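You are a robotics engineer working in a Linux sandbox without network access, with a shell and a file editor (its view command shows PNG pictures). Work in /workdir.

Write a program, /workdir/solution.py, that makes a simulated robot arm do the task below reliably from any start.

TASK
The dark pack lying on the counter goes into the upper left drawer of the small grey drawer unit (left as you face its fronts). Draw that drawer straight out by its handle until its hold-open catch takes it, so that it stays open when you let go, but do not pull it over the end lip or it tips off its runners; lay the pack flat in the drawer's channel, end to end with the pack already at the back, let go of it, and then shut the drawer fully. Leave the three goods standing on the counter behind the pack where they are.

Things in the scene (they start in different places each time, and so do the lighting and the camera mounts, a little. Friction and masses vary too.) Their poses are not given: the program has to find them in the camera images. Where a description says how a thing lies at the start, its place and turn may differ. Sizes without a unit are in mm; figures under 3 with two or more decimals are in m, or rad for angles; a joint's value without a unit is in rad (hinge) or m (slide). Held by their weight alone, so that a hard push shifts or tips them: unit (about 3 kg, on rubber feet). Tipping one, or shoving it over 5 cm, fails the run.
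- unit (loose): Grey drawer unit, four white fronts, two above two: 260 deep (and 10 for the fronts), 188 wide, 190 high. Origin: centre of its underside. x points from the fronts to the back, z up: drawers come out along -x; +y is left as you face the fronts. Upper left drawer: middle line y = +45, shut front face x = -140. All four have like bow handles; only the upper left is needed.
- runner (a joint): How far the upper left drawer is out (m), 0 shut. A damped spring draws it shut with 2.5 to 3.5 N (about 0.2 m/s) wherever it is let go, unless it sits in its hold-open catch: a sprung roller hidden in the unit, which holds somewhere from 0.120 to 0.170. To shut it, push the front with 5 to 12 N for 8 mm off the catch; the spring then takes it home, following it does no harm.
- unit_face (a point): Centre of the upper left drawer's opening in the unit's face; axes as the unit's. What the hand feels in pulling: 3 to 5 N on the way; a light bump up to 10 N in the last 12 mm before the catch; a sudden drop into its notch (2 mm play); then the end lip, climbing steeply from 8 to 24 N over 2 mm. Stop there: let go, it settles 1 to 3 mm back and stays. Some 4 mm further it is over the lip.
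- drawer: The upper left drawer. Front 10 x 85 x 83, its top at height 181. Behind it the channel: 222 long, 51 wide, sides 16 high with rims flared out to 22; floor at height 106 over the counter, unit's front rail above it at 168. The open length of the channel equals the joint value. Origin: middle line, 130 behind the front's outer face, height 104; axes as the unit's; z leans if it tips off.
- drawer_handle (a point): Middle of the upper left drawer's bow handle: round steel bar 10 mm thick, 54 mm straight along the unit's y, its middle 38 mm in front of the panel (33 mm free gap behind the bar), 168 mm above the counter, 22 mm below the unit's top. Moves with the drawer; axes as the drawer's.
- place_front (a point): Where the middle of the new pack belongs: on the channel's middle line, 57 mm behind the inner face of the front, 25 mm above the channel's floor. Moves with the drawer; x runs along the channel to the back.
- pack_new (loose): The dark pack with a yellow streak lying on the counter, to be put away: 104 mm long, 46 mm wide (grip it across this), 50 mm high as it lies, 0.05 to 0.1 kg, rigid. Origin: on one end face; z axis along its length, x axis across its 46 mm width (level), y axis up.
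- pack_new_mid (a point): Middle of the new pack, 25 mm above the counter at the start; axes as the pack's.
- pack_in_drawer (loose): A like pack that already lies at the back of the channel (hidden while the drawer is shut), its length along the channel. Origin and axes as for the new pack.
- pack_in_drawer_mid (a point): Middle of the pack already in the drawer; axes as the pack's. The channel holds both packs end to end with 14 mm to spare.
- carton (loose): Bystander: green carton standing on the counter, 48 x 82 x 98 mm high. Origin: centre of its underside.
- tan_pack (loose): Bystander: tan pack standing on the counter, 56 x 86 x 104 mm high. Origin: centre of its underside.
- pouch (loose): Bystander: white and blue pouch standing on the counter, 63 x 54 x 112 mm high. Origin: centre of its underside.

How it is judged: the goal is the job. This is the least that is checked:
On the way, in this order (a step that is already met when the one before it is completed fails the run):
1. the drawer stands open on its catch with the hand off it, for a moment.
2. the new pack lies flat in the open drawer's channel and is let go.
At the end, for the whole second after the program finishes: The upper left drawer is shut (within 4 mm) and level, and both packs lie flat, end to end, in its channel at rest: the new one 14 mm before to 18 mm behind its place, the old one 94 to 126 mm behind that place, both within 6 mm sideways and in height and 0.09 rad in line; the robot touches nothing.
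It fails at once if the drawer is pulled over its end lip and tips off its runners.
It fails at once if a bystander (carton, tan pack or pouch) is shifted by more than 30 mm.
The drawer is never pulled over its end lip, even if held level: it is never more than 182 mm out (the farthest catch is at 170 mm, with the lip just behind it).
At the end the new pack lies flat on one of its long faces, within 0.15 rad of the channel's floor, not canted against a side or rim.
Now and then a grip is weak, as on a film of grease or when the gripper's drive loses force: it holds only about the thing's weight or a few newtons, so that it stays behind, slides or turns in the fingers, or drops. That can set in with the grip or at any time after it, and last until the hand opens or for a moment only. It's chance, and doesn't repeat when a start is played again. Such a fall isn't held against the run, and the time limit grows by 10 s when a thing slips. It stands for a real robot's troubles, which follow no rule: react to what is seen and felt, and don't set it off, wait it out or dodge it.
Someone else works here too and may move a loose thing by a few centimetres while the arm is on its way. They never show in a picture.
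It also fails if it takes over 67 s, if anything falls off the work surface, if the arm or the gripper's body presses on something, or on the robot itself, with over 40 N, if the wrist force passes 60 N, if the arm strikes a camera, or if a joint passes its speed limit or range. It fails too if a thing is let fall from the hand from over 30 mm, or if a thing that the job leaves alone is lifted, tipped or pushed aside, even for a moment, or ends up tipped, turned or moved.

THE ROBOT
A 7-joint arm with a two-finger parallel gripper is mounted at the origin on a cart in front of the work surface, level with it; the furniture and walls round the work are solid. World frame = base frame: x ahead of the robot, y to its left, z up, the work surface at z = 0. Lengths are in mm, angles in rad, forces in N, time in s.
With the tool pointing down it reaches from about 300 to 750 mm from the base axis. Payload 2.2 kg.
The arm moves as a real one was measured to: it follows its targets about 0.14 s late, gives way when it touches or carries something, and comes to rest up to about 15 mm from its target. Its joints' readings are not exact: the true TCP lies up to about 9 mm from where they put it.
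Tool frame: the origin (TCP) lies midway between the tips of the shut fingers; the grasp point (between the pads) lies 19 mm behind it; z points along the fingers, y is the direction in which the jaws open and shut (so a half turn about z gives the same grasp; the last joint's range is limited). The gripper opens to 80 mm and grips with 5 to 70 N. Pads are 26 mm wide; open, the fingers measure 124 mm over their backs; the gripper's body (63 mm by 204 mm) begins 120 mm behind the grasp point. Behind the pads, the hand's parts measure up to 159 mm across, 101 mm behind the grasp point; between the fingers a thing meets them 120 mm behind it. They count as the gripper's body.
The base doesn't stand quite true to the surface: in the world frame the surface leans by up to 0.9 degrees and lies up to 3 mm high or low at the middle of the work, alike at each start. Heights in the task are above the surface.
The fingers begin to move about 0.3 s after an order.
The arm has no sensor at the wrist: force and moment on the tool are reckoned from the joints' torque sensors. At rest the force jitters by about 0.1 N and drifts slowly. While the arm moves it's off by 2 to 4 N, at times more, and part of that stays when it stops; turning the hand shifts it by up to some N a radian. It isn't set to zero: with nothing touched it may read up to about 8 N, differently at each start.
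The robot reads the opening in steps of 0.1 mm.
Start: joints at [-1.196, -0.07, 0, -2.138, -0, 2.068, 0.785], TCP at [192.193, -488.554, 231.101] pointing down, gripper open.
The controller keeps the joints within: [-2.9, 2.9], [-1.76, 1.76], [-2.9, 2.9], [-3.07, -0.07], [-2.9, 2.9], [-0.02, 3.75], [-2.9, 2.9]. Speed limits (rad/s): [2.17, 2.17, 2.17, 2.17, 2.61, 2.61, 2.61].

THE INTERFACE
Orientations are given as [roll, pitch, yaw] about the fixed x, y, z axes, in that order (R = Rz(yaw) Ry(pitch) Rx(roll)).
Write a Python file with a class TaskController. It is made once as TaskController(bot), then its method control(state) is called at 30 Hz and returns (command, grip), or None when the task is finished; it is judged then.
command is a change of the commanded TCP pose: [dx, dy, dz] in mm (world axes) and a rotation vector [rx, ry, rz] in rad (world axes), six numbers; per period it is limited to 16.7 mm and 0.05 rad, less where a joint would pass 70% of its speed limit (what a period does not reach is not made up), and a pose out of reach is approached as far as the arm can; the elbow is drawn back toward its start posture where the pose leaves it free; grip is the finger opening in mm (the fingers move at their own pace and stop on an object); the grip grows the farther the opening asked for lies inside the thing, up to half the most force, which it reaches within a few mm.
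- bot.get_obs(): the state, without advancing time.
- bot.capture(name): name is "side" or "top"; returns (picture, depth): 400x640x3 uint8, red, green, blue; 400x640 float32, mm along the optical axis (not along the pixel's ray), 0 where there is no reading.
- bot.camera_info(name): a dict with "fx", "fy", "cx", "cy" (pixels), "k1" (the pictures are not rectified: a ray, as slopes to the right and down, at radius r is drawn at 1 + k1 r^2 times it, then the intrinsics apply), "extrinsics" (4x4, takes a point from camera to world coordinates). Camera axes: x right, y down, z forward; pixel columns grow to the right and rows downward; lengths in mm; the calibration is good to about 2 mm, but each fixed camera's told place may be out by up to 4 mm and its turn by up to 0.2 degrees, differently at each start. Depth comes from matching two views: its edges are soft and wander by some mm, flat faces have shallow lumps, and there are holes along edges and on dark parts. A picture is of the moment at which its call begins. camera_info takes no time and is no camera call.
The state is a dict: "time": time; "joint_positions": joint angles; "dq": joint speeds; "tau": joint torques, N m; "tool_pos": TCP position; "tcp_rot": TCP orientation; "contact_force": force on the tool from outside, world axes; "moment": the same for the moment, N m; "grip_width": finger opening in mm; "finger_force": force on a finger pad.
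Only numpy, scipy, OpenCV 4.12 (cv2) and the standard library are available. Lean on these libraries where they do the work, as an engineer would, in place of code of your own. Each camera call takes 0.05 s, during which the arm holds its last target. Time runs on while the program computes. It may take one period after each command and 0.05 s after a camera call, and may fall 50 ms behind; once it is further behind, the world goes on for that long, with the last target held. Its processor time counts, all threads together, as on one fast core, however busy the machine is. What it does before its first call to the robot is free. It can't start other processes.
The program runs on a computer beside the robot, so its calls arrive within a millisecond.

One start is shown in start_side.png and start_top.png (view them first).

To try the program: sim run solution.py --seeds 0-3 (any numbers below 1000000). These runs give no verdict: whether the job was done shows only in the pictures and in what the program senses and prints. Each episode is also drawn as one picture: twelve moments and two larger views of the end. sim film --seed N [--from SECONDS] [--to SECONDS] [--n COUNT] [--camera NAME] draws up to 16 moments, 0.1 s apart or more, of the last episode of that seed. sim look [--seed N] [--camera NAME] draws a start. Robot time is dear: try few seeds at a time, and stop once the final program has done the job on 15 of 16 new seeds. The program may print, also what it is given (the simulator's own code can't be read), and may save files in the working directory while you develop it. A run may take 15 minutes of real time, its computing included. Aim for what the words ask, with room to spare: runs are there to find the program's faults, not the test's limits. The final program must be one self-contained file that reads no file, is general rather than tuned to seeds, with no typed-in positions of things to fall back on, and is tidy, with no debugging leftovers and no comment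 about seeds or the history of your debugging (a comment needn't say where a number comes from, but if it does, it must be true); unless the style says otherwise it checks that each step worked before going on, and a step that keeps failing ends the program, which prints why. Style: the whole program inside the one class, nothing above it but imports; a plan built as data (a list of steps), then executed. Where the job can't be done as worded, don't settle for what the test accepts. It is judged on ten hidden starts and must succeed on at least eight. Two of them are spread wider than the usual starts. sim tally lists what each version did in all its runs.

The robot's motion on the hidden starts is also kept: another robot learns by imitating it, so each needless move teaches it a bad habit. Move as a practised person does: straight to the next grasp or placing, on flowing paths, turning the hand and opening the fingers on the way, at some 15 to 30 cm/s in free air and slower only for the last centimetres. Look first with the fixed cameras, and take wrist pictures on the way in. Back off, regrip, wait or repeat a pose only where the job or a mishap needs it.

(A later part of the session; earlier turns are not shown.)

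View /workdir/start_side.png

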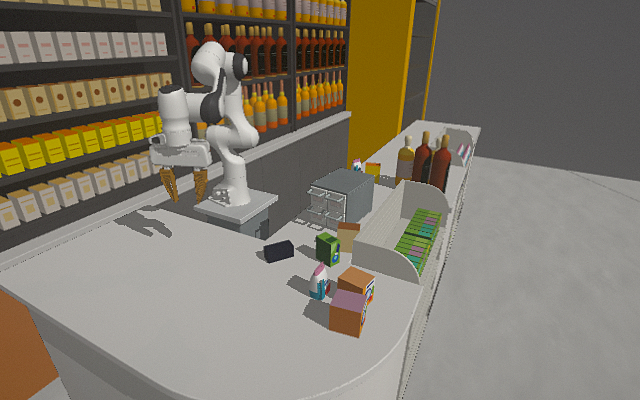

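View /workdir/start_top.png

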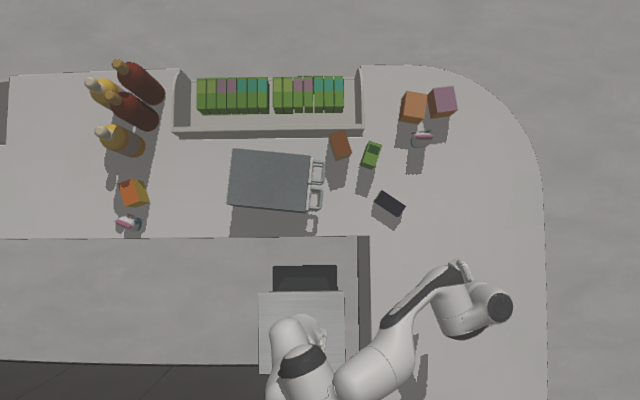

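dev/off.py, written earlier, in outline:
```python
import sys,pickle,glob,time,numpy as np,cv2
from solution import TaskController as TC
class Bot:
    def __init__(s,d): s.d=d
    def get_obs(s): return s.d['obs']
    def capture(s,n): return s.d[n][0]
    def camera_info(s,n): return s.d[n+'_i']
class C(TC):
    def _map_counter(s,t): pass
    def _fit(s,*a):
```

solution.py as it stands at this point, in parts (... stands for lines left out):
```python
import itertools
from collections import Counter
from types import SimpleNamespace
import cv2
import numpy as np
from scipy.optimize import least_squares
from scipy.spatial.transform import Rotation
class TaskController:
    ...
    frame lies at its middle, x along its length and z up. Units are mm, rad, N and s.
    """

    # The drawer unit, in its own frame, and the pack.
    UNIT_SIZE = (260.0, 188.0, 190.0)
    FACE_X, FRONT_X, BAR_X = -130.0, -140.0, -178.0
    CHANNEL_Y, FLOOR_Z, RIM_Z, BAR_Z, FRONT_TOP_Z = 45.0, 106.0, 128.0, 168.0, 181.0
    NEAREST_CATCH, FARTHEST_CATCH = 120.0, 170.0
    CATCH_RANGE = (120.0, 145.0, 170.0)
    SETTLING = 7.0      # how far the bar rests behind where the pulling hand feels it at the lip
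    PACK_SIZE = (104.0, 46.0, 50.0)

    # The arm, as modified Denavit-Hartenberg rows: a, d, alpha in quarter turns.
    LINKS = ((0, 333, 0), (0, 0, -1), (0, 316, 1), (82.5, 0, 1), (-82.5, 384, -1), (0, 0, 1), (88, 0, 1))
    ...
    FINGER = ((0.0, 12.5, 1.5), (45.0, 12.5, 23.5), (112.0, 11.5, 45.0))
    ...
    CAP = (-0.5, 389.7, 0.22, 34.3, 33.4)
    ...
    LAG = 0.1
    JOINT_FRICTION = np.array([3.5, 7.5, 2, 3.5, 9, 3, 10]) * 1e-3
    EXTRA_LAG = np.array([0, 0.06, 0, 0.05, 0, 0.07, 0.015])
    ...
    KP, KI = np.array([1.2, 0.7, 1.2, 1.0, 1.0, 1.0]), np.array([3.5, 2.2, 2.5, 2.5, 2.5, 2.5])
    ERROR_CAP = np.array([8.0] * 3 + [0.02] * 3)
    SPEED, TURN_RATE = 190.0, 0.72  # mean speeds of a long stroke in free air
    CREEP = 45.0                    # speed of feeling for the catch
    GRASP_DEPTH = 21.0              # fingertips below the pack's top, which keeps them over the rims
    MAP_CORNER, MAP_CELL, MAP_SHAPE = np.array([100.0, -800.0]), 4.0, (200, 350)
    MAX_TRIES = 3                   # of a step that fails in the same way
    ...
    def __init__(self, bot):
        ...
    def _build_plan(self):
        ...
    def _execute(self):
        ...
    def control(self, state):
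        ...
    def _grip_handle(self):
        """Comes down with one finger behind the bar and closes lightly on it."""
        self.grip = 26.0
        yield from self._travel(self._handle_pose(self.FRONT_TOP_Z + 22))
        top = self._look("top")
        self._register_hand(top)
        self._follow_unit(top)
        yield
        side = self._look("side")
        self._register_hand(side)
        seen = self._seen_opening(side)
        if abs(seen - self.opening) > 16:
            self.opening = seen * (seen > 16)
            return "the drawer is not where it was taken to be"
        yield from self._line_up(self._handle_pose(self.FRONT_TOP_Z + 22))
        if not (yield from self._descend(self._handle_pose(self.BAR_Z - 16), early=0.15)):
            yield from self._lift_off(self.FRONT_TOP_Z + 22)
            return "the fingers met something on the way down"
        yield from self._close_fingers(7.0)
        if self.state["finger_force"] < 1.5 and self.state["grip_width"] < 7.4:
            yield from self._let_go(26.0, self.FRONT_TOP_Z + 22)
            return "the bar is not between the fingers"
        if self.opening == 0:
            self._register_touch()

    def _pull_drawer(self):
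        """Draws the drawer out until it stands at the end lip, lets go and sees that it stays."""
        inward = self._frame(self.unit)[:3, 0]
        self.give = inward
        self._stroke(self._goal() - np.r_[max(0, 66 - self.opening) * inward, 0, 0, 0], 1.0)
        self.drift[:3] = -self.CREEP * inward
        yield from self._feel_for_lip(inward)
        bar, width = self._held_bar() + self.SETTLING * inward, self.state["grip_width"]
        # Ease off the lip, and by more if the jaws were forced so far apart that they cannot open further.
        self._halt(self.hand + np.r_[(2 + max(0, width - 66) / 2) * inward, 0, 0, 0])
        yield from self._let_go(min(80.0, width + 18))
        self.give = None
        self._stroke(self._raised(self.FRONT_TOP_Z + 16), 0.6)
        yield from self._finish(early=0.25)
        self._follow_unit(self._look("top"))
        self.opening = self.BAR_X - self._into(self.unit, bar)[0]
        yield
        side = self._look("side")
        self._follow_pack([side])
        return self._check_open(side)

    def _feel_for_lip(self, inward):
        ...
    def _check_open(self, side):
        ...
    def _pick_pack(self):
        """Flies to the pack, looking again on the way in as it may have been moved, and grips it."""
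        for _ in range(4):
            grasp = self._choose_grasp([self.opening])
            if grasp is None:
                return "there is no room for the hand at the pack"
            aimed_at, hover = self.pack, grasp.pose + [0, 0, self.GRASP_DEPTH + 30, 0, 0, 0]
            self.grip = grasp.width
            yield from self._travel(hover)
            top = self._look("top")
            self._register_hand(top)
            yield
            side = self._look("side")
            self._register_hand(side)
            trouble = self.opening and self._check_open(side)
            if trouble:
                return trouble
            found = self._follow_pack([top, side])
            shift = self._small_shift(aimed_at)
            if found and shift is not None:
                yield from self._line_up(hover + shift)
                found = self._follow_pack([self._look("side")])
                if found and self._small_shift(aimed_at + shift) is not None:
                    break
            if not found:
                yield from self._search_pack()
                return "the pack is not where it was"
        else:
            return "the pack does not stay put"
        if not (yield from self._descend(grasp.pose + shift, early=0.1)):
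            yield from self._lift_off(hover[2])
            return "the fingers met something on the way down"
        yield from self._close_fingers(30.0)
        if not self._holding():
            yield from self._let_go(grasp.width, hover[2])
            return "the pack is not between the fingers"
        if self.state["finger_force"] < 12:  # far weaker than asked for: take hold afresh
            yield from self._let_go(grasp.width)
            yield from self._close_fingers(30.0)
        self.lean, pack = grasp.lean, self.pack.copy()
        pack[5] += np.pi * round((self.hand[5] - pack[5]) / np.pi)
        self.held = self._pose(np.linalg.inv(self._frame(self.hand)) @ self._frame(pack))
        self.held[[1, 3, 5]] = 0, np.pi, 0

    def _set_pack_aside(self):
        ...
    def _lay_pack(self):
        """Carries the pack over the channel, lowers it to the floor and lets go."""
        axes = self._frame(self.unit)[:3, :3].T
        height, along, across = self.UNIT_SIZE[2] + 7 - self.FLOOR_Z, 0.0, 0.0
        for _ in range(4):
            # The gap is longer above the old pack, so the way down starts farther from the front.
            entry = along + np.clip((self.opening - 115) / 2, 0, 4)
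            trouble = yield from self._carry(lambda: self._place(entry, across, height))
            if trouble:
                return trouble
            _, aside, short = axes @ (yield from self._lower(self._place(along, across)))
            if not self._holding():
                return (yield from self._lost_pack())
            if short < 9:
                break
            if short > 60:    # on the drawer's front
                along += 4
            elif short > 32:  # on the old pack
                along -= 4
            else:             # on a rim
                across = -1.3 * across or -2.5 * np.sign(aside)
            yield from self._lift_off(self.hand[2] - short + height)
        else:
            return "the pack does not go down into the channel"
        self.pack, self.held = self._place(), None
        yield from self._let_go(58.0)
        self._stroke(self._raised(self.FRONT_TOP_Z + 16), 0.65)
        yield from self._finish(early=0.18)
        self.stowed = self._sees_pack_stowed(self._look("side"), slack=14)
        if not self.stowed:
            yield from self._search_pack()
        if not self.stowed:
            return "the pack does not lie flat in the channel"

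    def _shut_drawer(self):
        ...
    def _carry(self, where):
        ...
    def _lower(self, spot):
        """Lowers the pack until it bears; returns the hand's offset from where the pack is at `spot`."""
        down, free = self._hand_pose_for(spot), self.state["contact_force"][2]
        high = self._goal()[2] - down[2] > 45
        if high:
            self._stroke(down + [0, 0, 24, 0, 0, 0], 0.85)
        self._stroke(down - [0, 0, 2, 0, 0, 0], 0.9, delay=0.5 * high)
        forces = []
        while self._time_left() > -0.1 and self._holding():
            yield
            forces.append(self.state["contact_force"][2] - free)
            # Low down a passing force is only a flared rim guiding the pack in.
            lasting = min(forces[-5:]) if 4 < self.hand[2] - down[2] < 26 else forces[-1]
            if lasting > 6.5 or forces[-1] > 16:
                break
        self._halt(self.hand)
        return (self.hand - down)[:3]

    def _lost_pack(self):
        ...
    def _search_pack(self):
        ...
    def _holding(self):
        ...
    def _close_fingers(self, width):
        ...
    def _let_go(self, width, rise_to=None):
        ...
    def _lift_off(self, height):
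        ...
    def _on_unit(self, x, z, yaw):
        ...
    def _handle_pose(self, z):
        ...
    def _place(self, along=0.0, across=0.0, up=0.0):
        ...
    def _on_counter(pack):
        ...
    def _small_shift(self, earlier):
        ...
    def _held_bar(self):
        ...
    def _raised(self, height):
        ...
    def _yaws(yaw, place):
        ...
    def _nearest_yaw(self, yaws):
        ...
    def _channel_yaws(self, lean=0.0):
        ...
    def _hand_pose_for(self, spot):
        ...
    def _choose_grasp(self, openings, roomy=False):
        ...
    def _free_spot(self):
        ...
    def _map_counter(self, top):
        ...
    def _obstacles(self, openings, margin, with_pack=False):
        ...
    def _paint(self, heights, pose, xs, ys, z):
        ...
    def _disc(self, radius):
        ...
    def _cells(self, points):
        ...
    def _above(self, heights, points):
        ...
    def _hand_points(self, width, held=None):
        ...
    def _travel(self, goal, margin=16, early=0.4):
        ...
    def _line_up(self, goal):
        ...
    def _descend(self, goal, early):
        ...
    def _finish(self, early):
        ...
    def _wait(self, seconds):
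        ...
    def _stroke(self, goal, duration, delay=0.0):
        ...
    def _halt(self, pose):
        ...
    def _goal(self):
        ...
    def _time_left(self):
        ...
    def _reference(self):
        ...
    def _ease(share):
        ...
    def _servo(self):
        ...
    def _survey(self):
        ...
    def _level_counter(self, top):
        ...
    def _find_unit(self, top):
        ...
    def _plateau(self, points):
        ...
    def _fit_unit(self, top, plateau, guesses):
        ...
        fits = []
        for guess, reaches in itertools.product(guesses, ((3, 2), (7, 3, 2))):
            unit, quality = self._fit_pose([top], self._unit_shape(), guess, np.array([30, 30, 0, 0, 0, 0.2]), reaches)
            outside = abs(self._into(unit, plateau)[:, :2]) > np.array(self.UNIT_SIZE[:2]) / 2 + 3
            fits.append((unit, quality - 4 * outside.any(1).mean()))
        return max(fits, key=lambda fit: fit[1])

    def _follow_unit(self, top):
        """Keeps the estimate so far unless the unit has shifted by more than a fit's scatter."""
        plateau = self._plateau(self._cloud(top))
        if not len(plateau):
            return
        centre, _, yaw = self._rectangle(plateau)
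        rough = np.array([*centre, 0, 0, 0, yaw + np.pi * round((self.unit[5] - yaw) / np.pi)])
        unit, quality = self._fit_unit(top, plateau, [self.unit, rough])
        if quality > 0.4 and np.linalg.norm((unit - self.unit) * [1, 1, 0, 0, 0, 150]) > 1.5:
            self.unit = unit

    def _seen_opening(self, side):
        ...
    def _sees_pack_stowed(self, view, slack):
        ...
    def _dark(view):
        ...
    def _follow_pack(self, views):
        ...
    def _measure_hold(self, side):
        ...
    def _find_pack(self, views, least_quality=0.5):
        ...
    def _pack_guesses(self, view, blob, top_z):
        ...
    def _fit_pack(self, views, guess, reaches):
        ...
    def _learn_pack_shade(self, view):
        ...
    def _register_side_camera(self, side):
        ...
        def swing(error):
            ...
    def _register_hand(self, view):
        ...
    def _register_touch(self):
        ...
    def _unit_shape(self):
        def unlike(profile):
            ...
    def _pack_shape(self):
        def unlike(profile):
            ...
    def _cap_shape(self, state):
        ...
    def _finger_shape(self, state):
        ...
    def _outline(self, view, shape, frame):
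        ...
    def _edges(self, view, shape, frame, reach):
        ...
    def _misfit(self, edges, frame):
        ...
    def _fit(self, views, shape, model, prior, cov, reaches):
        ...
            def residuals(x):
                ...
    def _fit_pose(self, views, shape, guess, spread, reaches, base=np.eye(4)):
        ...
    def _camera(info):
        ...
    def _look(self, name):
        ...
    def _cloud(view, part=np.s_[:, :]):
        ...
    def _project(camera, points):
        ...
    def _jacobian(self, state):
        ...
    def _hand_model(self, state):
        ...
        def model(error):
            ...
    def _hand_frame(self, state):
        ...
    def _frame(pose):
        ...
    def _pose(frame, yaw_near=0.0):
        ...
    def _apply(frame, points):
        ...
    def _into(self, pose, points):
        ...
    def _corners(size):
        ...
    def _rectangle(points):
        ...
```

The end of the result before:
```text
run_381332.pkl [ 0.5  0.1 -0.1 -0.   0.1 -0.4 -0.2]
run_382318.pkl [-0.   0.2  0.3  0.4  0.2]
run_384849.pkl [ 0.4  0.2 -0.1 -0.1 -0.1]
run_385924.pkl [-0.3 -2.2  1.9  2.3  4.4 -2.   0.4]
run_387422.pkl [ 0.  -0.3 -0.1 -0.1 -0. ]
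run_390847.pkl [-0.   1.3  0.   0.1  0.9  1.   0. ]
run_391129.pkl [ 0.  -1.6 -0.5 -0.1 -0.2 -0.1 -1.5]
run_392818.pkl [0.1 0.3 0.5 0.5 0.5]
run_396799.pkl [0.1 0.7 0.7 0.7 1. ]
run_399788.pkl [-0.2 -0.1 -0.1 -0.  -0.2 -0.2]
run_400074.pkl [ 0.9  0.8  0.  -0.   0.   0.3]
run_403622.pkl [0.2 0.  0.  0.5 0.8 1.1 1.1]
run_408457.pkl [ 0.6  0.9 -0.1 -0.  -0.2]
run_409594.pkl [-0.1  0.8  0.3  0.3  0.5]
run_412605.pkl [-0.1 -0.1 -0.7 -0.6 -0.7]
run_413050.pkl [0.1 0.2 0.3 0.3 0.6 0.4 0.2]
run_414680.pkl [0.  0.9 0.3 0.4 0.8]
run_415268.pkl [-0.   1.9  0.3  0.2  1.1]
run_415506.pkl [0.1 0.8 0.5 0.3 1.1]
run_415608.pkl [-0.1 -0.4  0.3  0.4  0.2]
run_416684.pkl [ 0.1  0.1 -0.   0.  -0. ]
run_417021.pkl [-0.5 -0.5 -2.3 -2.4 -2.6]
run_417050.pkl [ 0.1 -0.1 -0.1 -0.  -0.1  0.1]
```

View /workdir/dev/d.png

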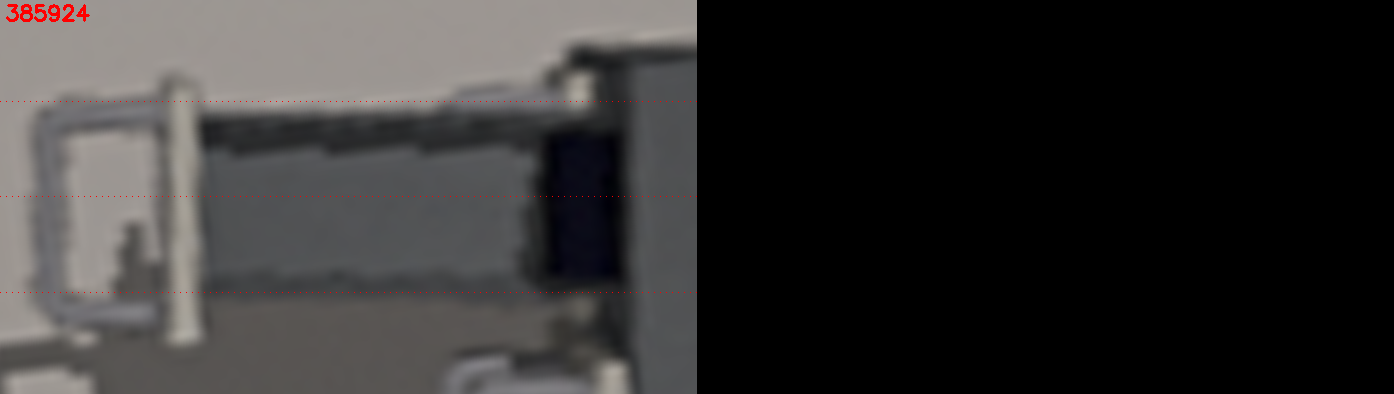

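```bash
cd /workdir/dev && cat > uv4.py <<'E'
from off import *
from types import SimpleNamespace as NS
np.set_printoptions(linewidth=220,precision=1,suppress=True)
T=[]
for f in sorted(glob.glob('run_*.pkl')):
  d=pickle.load(open(f,'rb'));v=d['views']
  if len(v)<9: continue
  c=TC(Bot({**v[0],**v[1]}));c._survey()
  V=[NS(name=n,camera=c.cameras[n],picture=w[n][0][0],depth=w[n][0][1],state=w['obs'],w=w) for w in v for n in('top',) if n in w]
  x=[x for x in V if x.w['opening']>100 and x.w['held'] is None]
  if x:
    x=x[0];u=x.w['unit'];xs,ys=np.meshgrid(np.arange(-330,-110,.6),np.arange(105,-15,-.5))
    px=c._project(x.camera,c._apply(c._frame(u),np.c_[xs.ravel(),ys.ravel(),np.full(xs.size,128.)])).reshape(*xs.shape,2).astype(np.float32)
    a=cv2.remap(x.picture,px,None,cv2.INTER_CUBIC)[...,::-1].copy()
    for y in(45-31.5,45,45+31.5): a[int((105-y)/.5),::6]=(0,0,255)
    cv2.putText(a,f[4:10],(5,20),0,.7,(0,0,255),2);T.append(a)
T+=[T[0]*0]*(-len(T)%4)
cv2.imwrite('d.png',np.vstack([np.hstack(T[i:i+4]) for i in range(0,len(T),4)]))
E
python3 uv4.py
```

View /workdir/dev/d.png

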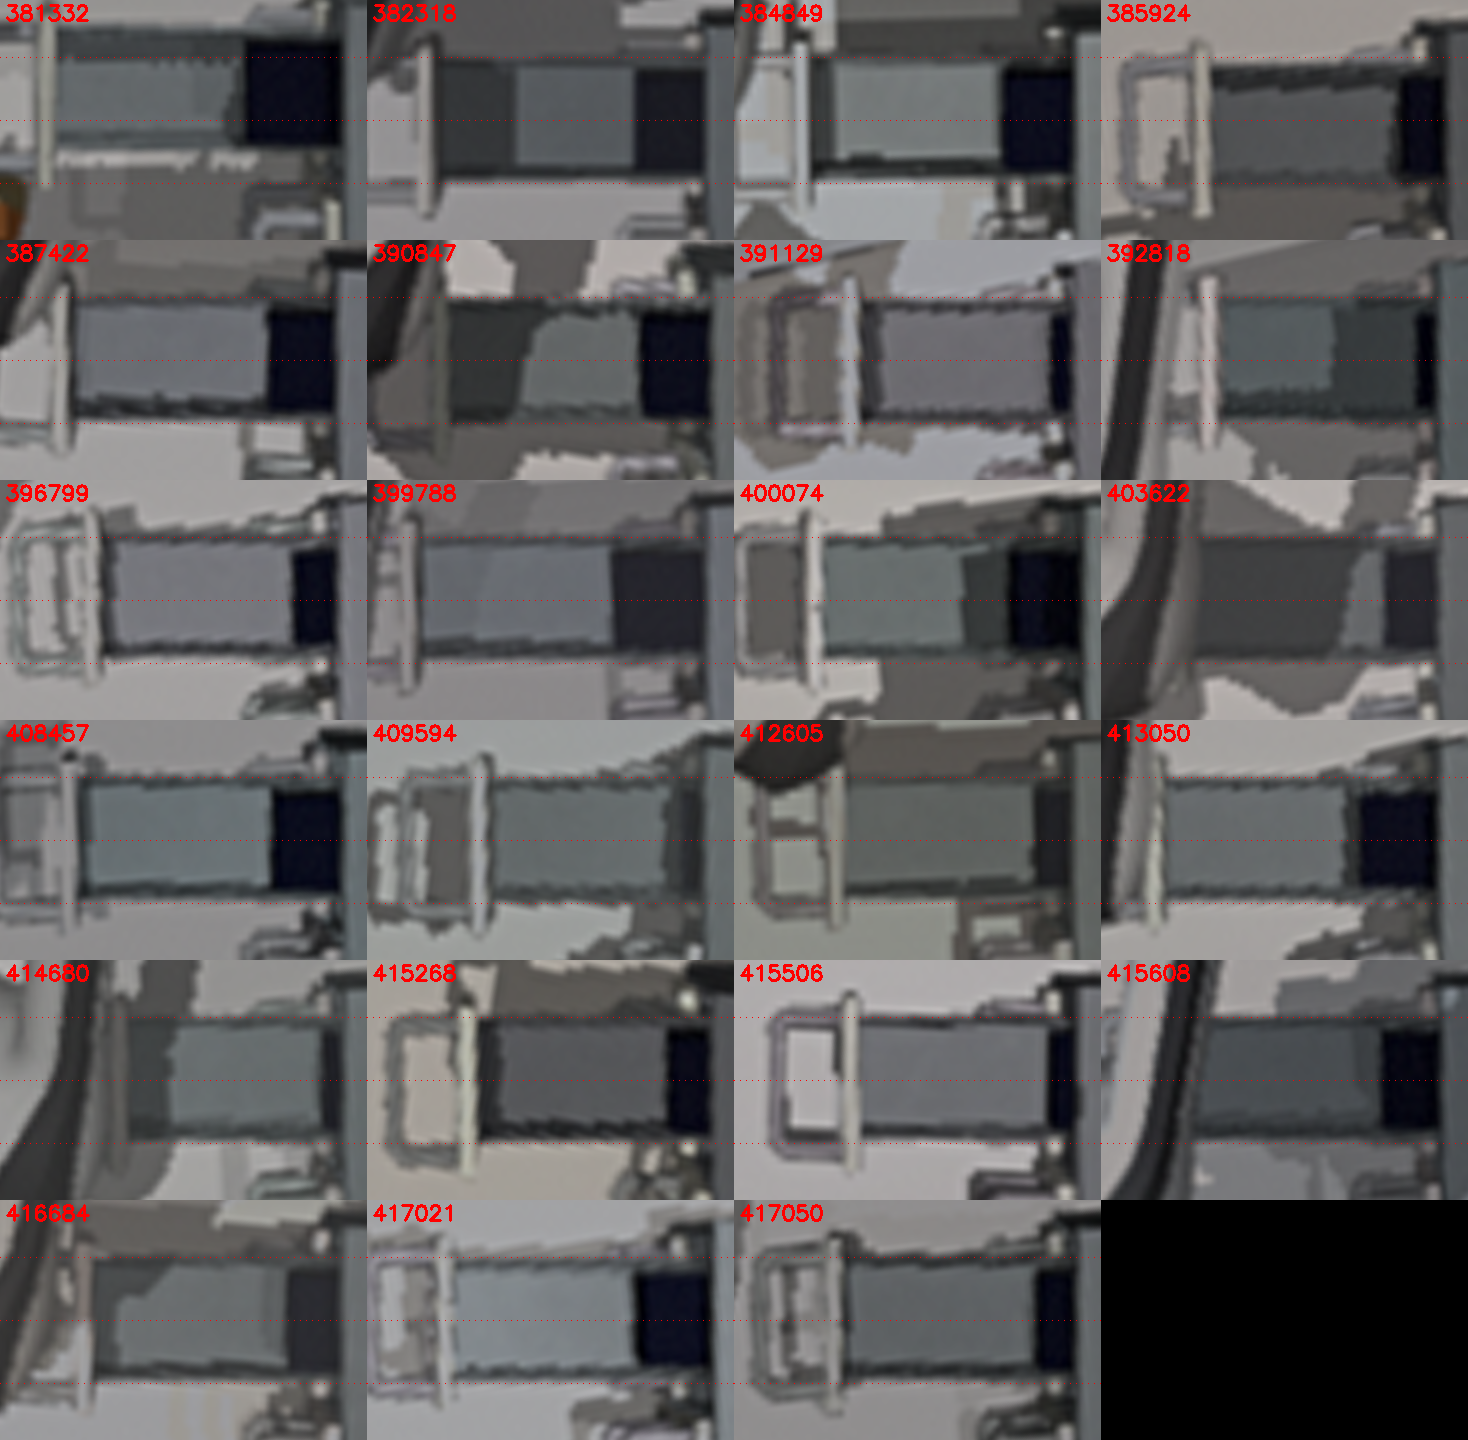

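```bash
cd /workdir/dev && cat > uv5.py <<'E'
from off import *
from types import SimpleNamespace as NS
np.set_printoptions(linewidth=220,precision=1,suppress=True)
T=[]
def meas(c,top,u,op):
    ys=np.arange(-44,44.1,.5)
    grid=np.stack(np.meshgrid(np.linspace(c.FACE_X-op+15,c.FACE_X-op+85,24),c.CHANNEL_Y+ys,c.RIM_Z),-1).reshape(-1,3)
    px=c._project(top.camera,c._apply(c._frame(u),grid)).reshape(len(ys),-1,2).astype(np.float32)
    a=cv2.remap(top.picture[...,0].astype(np.float32),px,None,cv2.INTER_CUBIC)
    pr=np.log(a.clip(1)).mean(1);rise=(np.gradient(pr,.5)*np.sign(ys)).clip(0)
    sh=np.arange(-8,8.1,.25);l,r=(np.interp(s*30.5+sh,ys,rise) for s in(1,-1));m=l*r
    return sh[m.argmax()],sh[l.argmax()],sh[r.argmax()],1000*np.sqrt(m.max()),1000*l.max(),1000*r.max()
for f in sorted(glob.glob('run_*.pkl')):
  d=pickle.load(open(f,'rb'));v=d['views']
  if len(v)<9: continue
  c=TC(Bot({**v[0],**v[1]}));c._survey()
  V=[NS(name=n,camera=c.cameras[n],picture=w[n][0][0],depth=w[n][0][1],state=w['obs'],w=w) for w in v for n in('top',) if n in w]
  x=[x for x in V if x.w['opening']>100 and x.w['held'] is None]
  if x:
    x=x[0];print(f,np.array(meas(c,x,x.w['unit'],x.w['opening'])))
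E
python3 uv5.py
```

```text
run_381332.pkl [ 2.2  3.   0.5  0.6 17.9 10.6]
run_382318.pkl [  0.5   0.    3.  147.5 101.6 258.2]
run_384849.pkl [  6.5   6.5   2.5  49.8  21.3 277.6]
run_385924.pkl [ -3.   -3.5  -2.5 124.7 227.6  71.9]
run_387422.pkl [  1.5   1.5   1.5 149.8  87.7 255.8]
run_390847.pkl [ -0.5  -1.   -0.5 129.4 184.8  91.9]
run_391129.pkl [ -1.   -1.5  -0.5 171.1 207.9 142.8]
run_392818.pkl [  1.5   1.    2.  138.8 104.7 184.7]
run_396799.pkl [  3.5   3.5   3.5 172.1 124.8 237.1]
run_399788.pkl [  1.5   1.5   2.  140.8 108.2 186.1]
run_400074.pkl [  1.5   1.    2.  133.3 144.  131.8]
run_403622.pkl [  1.    1.    1.  138.  141.4 134.7]
run_408457.pkl [  2.    1.    2.  182.6 175.  203. ]
run_409594.pkl [ -0.5   0.   -1.  155.8 153.8 163.4]
run_412605.pkl [  2.    2.    2.5 107.7  62.3 187.4]
run_413050.pkl [  1.    0.5   1.5 204.2 208.1 219.2]
run_414680.pkl [  1.    1.    1.  144.5 114.5 182.5]
run_415268.pkl [  1.5   2.    1.5 146.7  81.7 275.2]
run_415506.pkl [  1.5   1.5   2.5 233.  224.2 259.3]
run_415608.pkl [  1.5   0.5   2.  193.7 202.3 201.9]
run_416684.pkl [  1.5   2.    1.5 129.1  82.  203.5]
run_417021.pkl [  0.5   0.    2.  152.3 133.9 187.3]
run_417050.pkl [  2.5   2.5   2.  228.9 208.5 251.7]
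```

```bash
cd /workdir && cp solution.py dev/sol_v2.py && python3 - <<'E'
s=open('solution.py').read()
def rep(a,b,n=1):
    global s
    assert s.count(a)==n,(a,s.count(a))
    s=s.replace(a,b)
rep('''    def _follow_unit(self, top):
        """Keeps the estimate so far unless the unit has shifted by more than a fit's scatter."""''',
'''    def _follow_unit(self, top, least=7.0):
        """Keeps the estimate so far unless the unit has shifted by more than `least`, as fits scatter."""''')
rep('''[1, 1, 0, 0, 0, 150]) > 1.5:
            self.unit = unit
''','''[1, 1, 0, 0, 0, 150]) > least:
            self.unit = unit

    def _centre_on_channel(self, top):
        """Refines the unit's place sideways from the open channel's two rims, if both stand out clearly."""
        frame, ys = self._frame(self.unit), np.arange(-44, 44.1, 0.5)
        grid = np.stack(np.meshgrid(self.FACE_X - self.opening + np.linspace(15, 85, 24),
                                    self.CHANNEL_Y + ys, self.RIM_Z), -1).reshape(-1, 3)
        pixels = self._project(top.camera, self._apply(frame, grid)).reshape(len(ys), -1, 2)
        shades = cv2.remap(top.picture[..., 0], pixels.astype(np.float32), None, cv2.INTER_CUBIC)
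        outward_rise = (np.gradient(np.log(shades + 1.0).mean(1), ys) * np.sign(ys)).clip(0)
        shifts = np.arange(-8, 8.1, 0.5)
        left, right = (np.interp(shifts + side * self.RIM_HALF_WIDTH, ys, outward_rise) for side in (1, -1))
        clarity = np.sqrt(left * right)
        if clarity.max() > 0.08:
            self.unit = self.unit + np.r_[shifts[clarity.argmax()] * frame[:3, 1], 0, 0, 0]
''')
rep('''self._follow_unit(self._look("top"))''','''self._follow_unit(self._look("top"), least=1.5)  # the pull may have nudged it''')
rep('''    NEAREST_CATCH, FARTHEST_CATCH =''','''    RIM_HALF_WIDTH = 30.5
    NEAREST_CATCH, FARTHEST_CATCH =''')
rep('''            self._register_hand(top)
            yield
            side = self._look("side")
            self._register_hand(side)
            trouble = self.opening and''','''            self._register_hand(top)
            if self.opening:
                self._centre_on_channel(top)
            yield
            side = self._look("side")
            self._register_hand(side)
            trouble = self.opening and''')
rep('''        axes = self._frame(self.unit)[:3, :3].T
        height, along, across = self.UNIT_SIZE[2] + 7 - self.FLOOR_Z, 0.0, 0.0
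        for _ in range(4):''','''        height, along = self.UNIT_SIZE[2] + 7 - self.FLOOR_Z, 0.0
        across, sidestep = -1.0, -3.0  # aimed a little to the right, as the hand strays left on its way down
        for _ in range(4):''')
rep('''_, aside, short = axes @ (yield from self._lower(self._place(along, across)))''','''short = yield from self._lower(self._place(along, across))''')
rep('''                across = -1.3 * across or -2.5 * np.sign(aside)''','''                across, sidestep = across + sidestep, -sidestep - 3 * np.sign(sidestep)''')
rep('''returns the hand's offset from where the pack is at `spot`."""''','''returns by how much it has stopped short of `spot`."""''')
rep('''return (self.hand - down)[:3]''','''return self.hand[2] - down[2]''')
open('solution.py','w').write(s)
E
awk 'length>120{print FNR": "length}' solution.py
cd dev && cat > uv6.py <<'E'
from off import *
from types import SimpleNamespace as NS
np.set_printoptions(linewidth=220,precision=1,suppress=True)
for f in sorted(glob.glob('run_*.pkl')):
  d=pickle.load(open(f,'rb'));v=d['views']
  if len(v)<9: continue
  c=TC(Bot({**v[0],**v[1]}));c._survey()
  V=[NS(name=n,camera=c.cameras[n],picture=w[n][0][0],depth=w[n][0][1],state=w['obs'],w=w) for w in v for n in('top',) if n in w]
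  o=[]
  for x in V[1:7]:
    u=c.unit.copy();c.opening=x.w['opening'];pull=x.w['opening']<100 and x.w['obs']['grip_width']<40 and c._into(u,x.w['obs']['tool_pos'])[0]<-250
    c._follow_unit(x,1.5 if pull else 7)
    t=time.process_time()
    if c.opening>100 and x.w['held'] is None: c._centre_on_channel(x)
    o.append(c._into(u,c._apply(c._frame(c.unit),np.array([-210,45,0.])))[1]-45)
  print(f,np.array(o))
E
python3 uv6.py; sed -i 's/def _follow_unit(s,t):/def _follow_unit(s,t,**k):/; s/super()._follow_unit(t)/super()._follow_unit(t,**k)/' wrap.txt
```

```text
run_381332.pkl [ 0.  -2.6 -0.5  0.   0.   0. ]
run_382318.pkl [0.  0.  0.5 0. ]
run_384849.pkl [0. 0. 0. 0.]
run_385924.pkl [-0.  -0.  -3.  -0.5 -0.  -0. ]
run_387422.pkl [0.  0.  1.5 0. ]
run_390847.pkl [-0.  -0.  -0.5 -0.  -0.   1.5]
run_391129.pkl [ 0.   0.  -1.   0.5 -1.   0. ]
run_392818.pkl [ 0.   0.   1.5 -0. ]
run_396799.pkl [0.  0.  3.5 0. ]
run_399788.pkl [0. 0. 2. 0. 0.]
run_400074.pkl [ 0.  -1.2  2.   0.   0. ]
run_403622.pkl [0. 0. 0. 0. 1. 0.]
run_408457.pkl [-0.  -0.7  1.5 -0. ]
run_409594.pkl [ 0.   0.  -0.5  0. ]
run_412605.pkl [ 0.  -0.8  2.   0. ]
run_413050.pkl [0. 0. 1. 0. 0. 0.]
run_414680.pkl [-0. -0.  1. -0.]
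run_415268.pkl [0.  0.  1.5 0. ]
run_415506.pkl [0.  0.  1.5 0. ]
run_415608.pkl [0. 0. 1. 0.]
run_416684.pkl [-0.  -0.   1.5 -0. ]
run_417021.pkl [ 0.  -2.6  3.5 -0. ]
run_417050.pkl [0. 0. 2. 0. 0.]
```

```bash
cd /workdir && sim run solution.py --seeds 203 2>&1 | tail -6; sim run solution.py --seeds 300-303 2>&1 | grep -v drawn
```

```text
seed 203: ran (21.38 s, 0.1 s of it while the program computed)
  peaks (forces smoothed over 0.04 s; joint_speed as a share of its limit): {'wrist_N': 11.21, 'joint_speed': 0.55}; upsets: ['pack_new was moved 23 mm at 9.5 s']
  printed:
    Done: the pack is in the drawer and the drawer is shut.
seed 203 drawn, picture: /workdir/pics/film_77_203.png
1 run
seed 300: ran (25.77 s, 0.11 s of it while the program computed)
  peaks (forces smoothed over 0.04 s; joint_speed as a share of its limit): {'wrist_N': 11.2, 'joint_speed': 0.67}; upsets: ['pack_new was moved 15 mm at 9.9 s']
  printed:
    Trying again to lay the pack in: the pack slipped from the fingers.
    Done: the pack is in the drawer and the drawer is shut.
seed 301: ran (21.76 s, 0.11 s of it while the program computed)
  peaks (forces smoothed over 0.04 s; joint_speed as a share of its limit): {'wrist_N': 9.97, 'joint_speed': 0.59}; upsets: ['pack_new was moved 23 mm at 1.8 s']
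  printed:
    Done: the pack is in the drawer and the drawer is shut.
seed 302: ran (19.86 s, 0.11 s of it while the program computed)
  peaks (forces smoothed over 0.04 s; joint_speed as a share of its limit): {'wrist_N': 9.16, 'joint_speed': 0.65}; upsets: ['pack_new was moved 35 mm at 1.6 s']
  printed:
    Done: the pack is in the drawer and the drawer is shut.
seed 303: ran (21.96 s, 0.11 s of it while the program computed)
  peaks (forces smoothed over 0.04 s; joint_speed as a share of its limit): {'wrist_N': 10.49, 'joint_speed': 0.35}
  printed:
    Done: the pack is in the drawer and the drawer is shut.
4 run
```

```bash
cd /workdir && ls pics/*_300.png; sim run solution.py --seeds 304-309 2>&1 | grep -v drawn; cp $(ls -t pics/film_*_300.png | head -1) dev/d.png
```

View /workdir/dev/d.png

```text
pics/film_81_300.png
seed 304: ran (22.2 s, 0.12 s of it while the program computed)
  peaks (forces smoothed over 0.04 s; joint_speed as a share of its limit): {'wrist_N': 9.85, 'joint_speed': 0.31}
  printed:
    Done: the pack is in the drawer and the drawer is shut.
seed 305: ran (19.9 s, 0.05 s of it while the program computed)
  peaks (forces smoothed over 0.04 s; joint_speed as a share of its limit): {'wrist_N': 9.14, 'joint_speed': 0.65}; upsets: ['pack_new was moved 32 mm at 1.5 s']
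  printed:
    Done: the pack is in the drawer and the drawer is shut.
seed 306: ran (22.45 s, 0.1 s of it while the program computed)
  peaks (forces smoothed over 0.04 s; joint_speed as a share of its limit): {'wrist_N': 9.12, 'joint_speed': 0.46}; upsets: ['pack_new was moved 31 mm at 1.0 s']
  printed:
    Done: the pack is in the drawer and the drawer is shut.
seed 307: ran (20.38 s, 0.1 s of it while the program computed)
  peaks (forces smoothed over 0.04 s; joint_speed as a share of its limit): {'wrist_N': 9.49, 'joint_speed': 0.53}
  printed:
    Done: the pack is in the drawer and the drawer is shut.
seed 308: ran (19.12 s, 0.1 s of it while the program computed)
  peaks (forces smoothed over 0.04 s; joint_speed as a share of its limit): {'wrist_N': 10.12, 'joint_speed': 0.57}; upsets: ['pack_new was moved 21 mm at 1.3 s']
  printed:
    Done: the pack is in the drawer and the drawer is shut.
seed 309: ran (19.8 s, 0.05 s of it while the program computed)
  peaks (forces smoothed over 0.04 s; joint_speed as a share of its limit): {'wrist_N': 9.05, 'joint_speed': 0.5}
  printed:
    Done: the pack is in the drawer and the drawer is shut.
6 run
```

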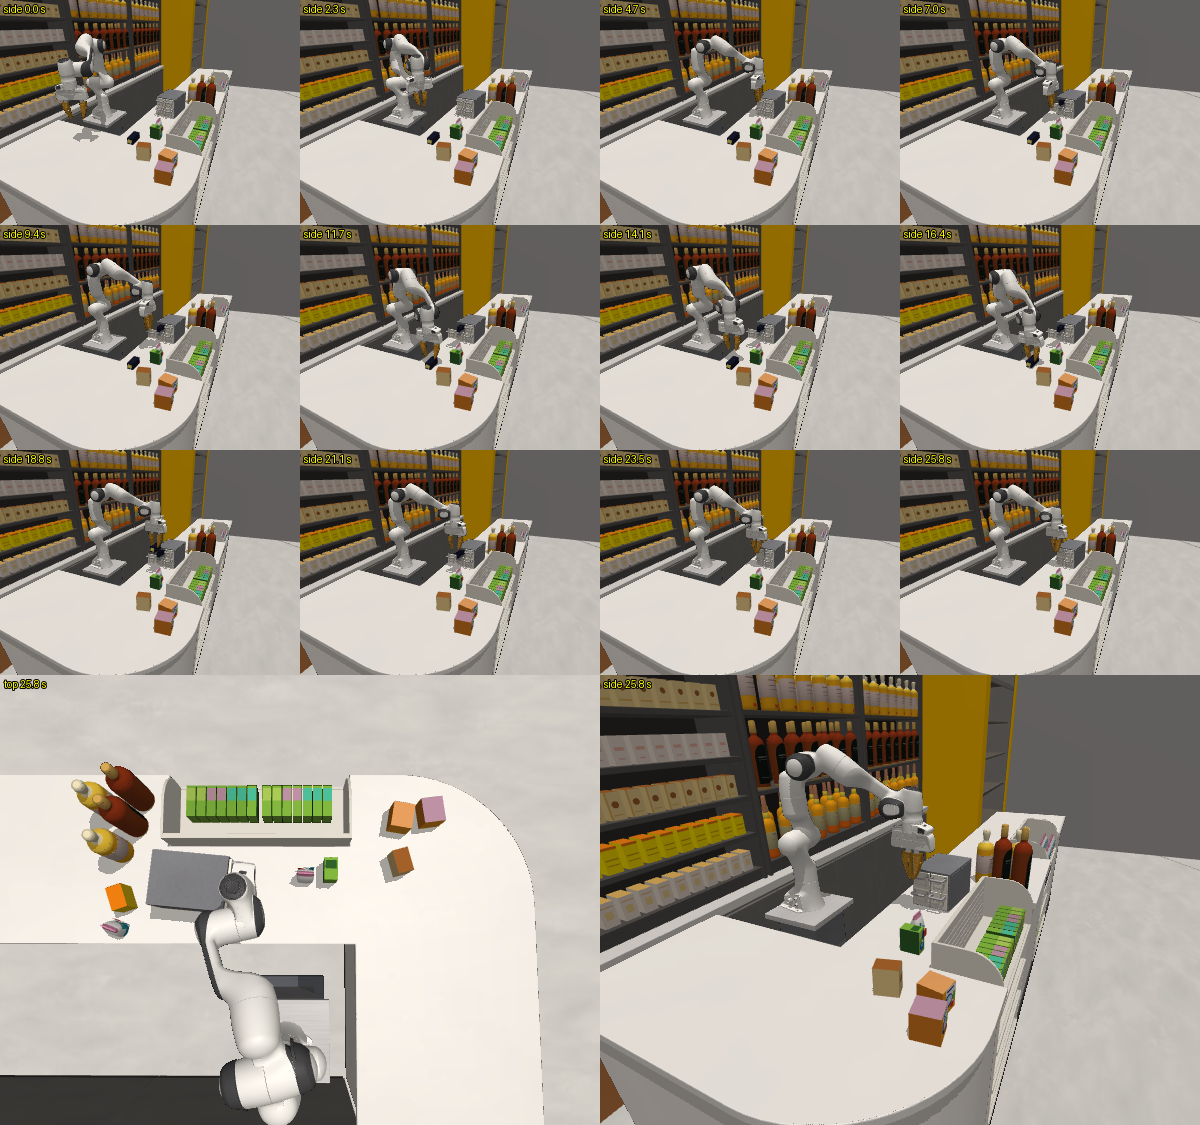

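```bash
cd /workdir && sim run solution.py --seeds 310-315 2>&1 | grep -v drawn; sim tally | tail -25
python3 - <<'E'
import cv2,glob,os,numpy as np
T=[]
for s in range(300,316):
    f=max(glob.glob('pics/film_*_%d.png'%s),key=os.path.getmtime);a=cv2.imread(f)
    first=cv2.resize(a[55:205,100:250],(190,190),interpolation=cv2.INTER_CUBIC);end=cv2.resize(a[675+110:675+410,800:1100],(190,190),interpolation=cv2.INTER_AREA)
    t=np.hstack([first,end]);cv2.putText(t,str(s),(3,18),0,.6,(0,0,255),2);T.append(t)
cv2.imwrite('dev/d.png',np.vstack([np.hstack(T[i:i+4]) for i in range(0,16,4)]))
E
```

View /workdir/dev/d.png

```text
seed 310: ran (21.36 s, 0.11 s of it while the program computed)
  peaks (forces smoothed over 0.04 s; joint_speed as a share of its limit): {'wrist_N': 9.13, 'joint_speed': 0.56}
  printed:
    Done: the pack is in the drawer and the drawer is shut.
seed 311: ran (21.32 s, 0.11 s of it while the program computed)
  peaks (forces smoothed over 0.04 s; joint_speed as a share of its limit): {'wrist_N': 9.65, 'joint_speed': 0.33}
  printed:
    Done: the pack is in the drawer and the drawer is shut.
seed 312: ran (21.12 s, 0.1 s of it while the program computed)
  peaks (forces smoothed over 0.04 s; joint_speed as a share of its limit): {'wrist_N': 11.81, 'joint_speed': 0.36}; upsets: ['pack_new was moved 31 mm at 9.2 s']
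  printed:
    Done: the pack is in the drawer and the drawer is shut.
seed 313: ran (20.76 s, 0.11 s of it while the program computed)
  peaks (forces smoothed over 0.04 s; joint_speed as a share of its limit): {'wrist_N': 8.78, 'joint_speed': 0.34}; upsets: ['pack_new was moved 16 mm at 1.0 s']
  printed:
    Done: the pack is in the drawer and the drawer is shut.
seed 314: ran (19.6 s, 0.05 s of it while the program computed)
  peaks (forces smoothed over 0.04 s; joint_speed as a share of its limit): {'wrist_N': 9.56, 'joint_speed': 0.3}; upsets: ['pack_new was moved 18 mm at 1.4 s']
  printed:
    Done: the pack is in the drawer and the drawer is shut.
seed 315: ran (23.4 s, 0.05 s of it while the program computed)
  peaks (forces smoothed over 0.04 s; joint_speed as a share of its limit): {'wrist_N': 10.84, 'joint_speed': 0.49}
  printed:
    Done: the pack is in the drawer and the drawer is shut.
6 run
versions 1-9: 42 runs
version 10, dev/dbg.py: 1 runs, on seeds 11; peak wrist force 10 N, highest fall 0 mm, largest shift of a thing to be left alone 0 mm
version 11, dev/dbg.py: 1 runs, on seeds 5; peak wrist force 10 N, highest fall 112 mm, largest shift of a thing to be left alone 0 mm
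version 12, dev/dbg.py: 1 runs, on seeds 6; peak wrist force 10 N, highest fall 38 mm, largest shift of a thing to be left alone 0 mm
version 13, dev/dbg.py: 1 runs, on seeds 7; peak wrist force 10 N, highest fall 50 mm, largest shift of a thing to be left alone 0 mm
version 14, dev/dbg.py: 6 runs, on seeds 30-35; peak wrist force 11 N, highest fall 1 mm, largest shift of a thing to be left alone 0 mm
version 15, dev/dbg.py: 3 runs, on seeds 32-34; peak wrist force 9 N, highest fall 0 mm, largest shift of a thing to be left alone 0 mm
version 16, solution.py: 8 runs, on seeds 100-107; peak wrist force 12 N, highest fall 0 mm, largest shift of a thing to be left alone 0 mm
version 17, dev/dbg.py: 1 runs, on seeds 106; peak wrist force 11 N, highest fall 0 mm, largest shift of a thing to be left alone 0 mm
version 18, solution.py: 9 runs, on seeds 106,200-207; peak wrist force 13 N, highest fall 0 mm, largest shift of a thing to be left alone 0 mm
version 19, dev/dbg.py: 1 runs, on seeds 203; peak wrist force 13 N, highest fall 0 mm, largest shift of a thing to be left alone 0 mm
version 20, dev/dbg.py: 2 runs, on seeds 205-206; peak wrist force 0 N, highest fall 0 mm, largest shift of a thing to be left alone 0 mm
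version 21, solution.py as it stands: 17 runs, on seeds 203,300-315; peak wrist force 12 N, highest fall 0 mm, largest shift of a thing to be left alone 0 mm
```

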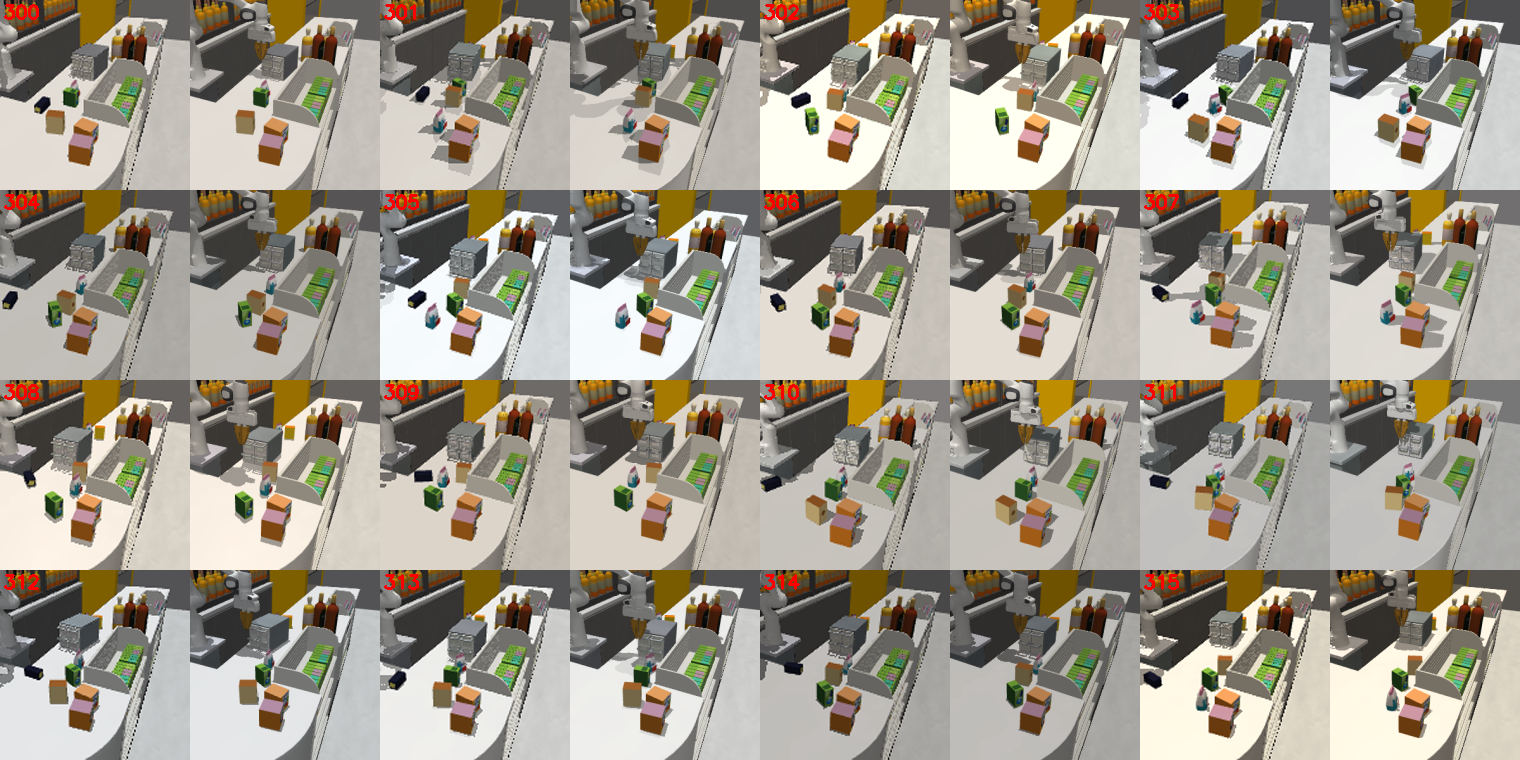

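```bash
cd /workdir && f=$(sim film --seed 315 --from 12 --to 21 --n 16 --camera side | grep -o '/workdir.*png'); python3 - "$f" <<'E'
import cv2,sys,numpy as np
a=cv2.imread(sys.argv[1]);T=[]
for r in range(4):
    for c in range(4):
        t=a[225*r:225*r+225,300*c:300*c+300];z=cv2.resize(t[45:155,95:205],(330,330),interpolation=cv2.INTER_CUBIC);z[:14,:70]=t[:14,:70];T.append(z)
cv2.imwrite('dev/d.png',np.vstack([np.hstack(T[i:i+4]) for i in range(0,16,4)]))
E
rm -rf __pycache__; grep -n -i "seed\|debug\|open(" solution.py
```

View /workdir/dev/d.png

```text
171:        return self._check_open(side)
200:    def _check_open(self, side):
227:            trouble = self.opening and self._check_open(side)
```

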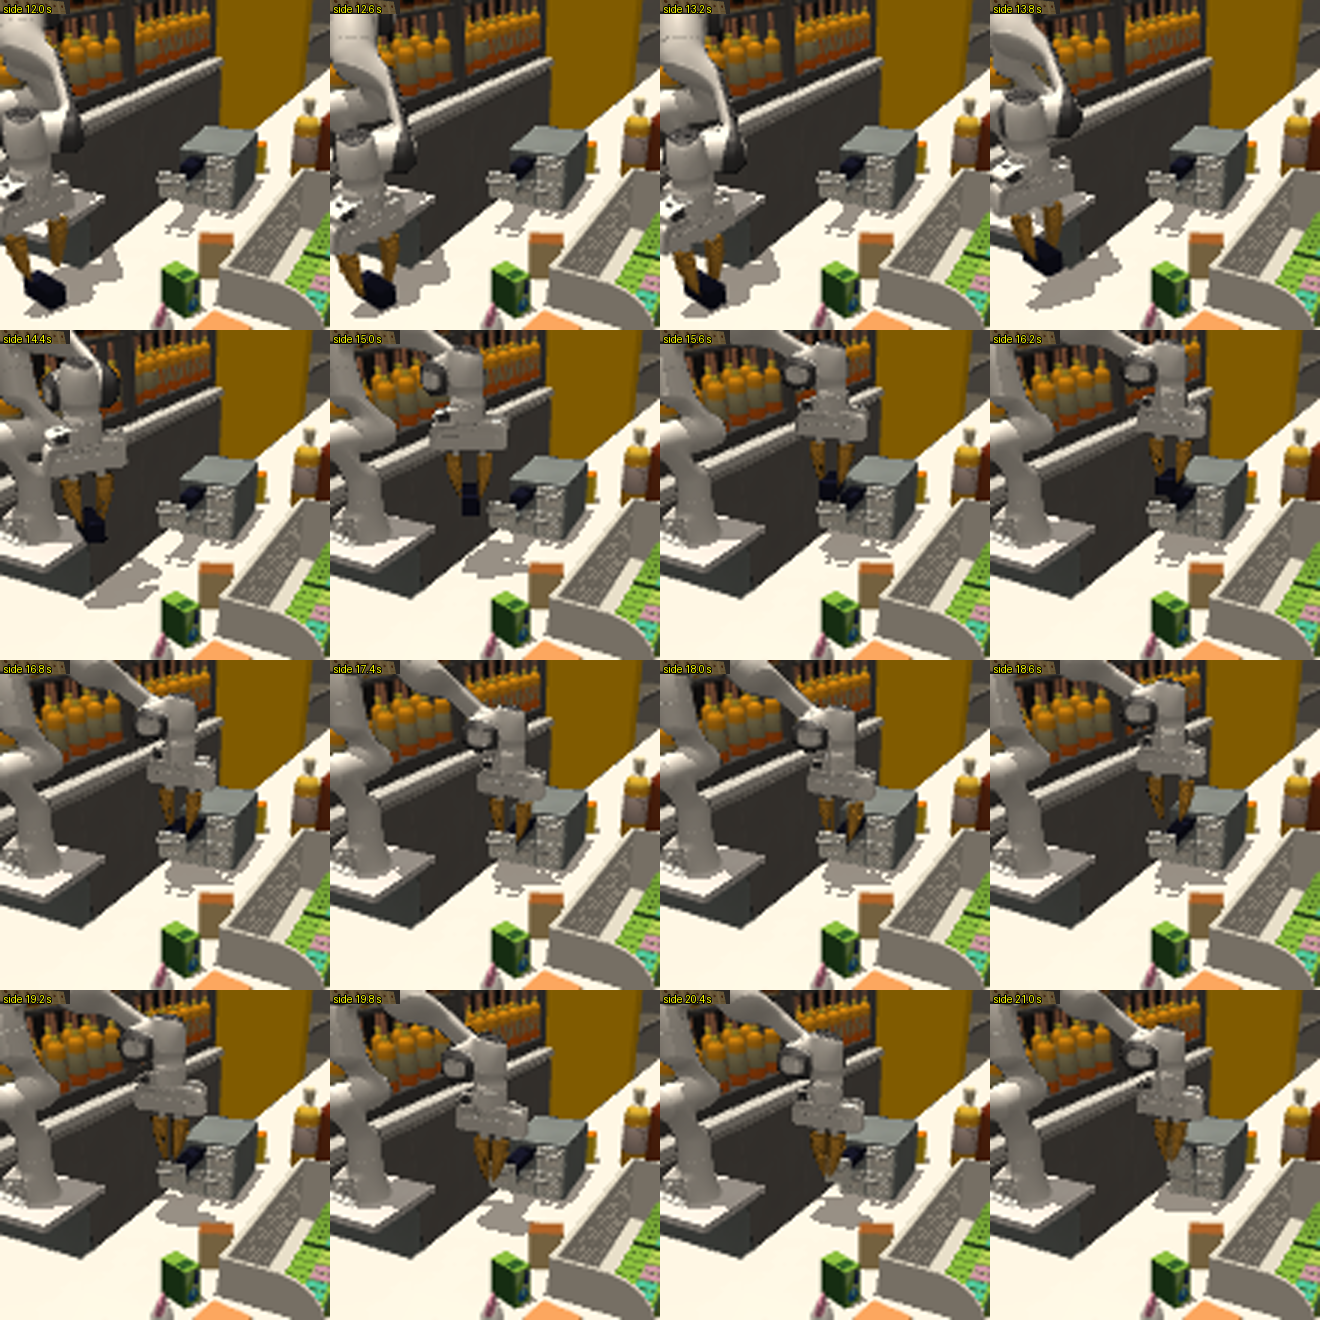

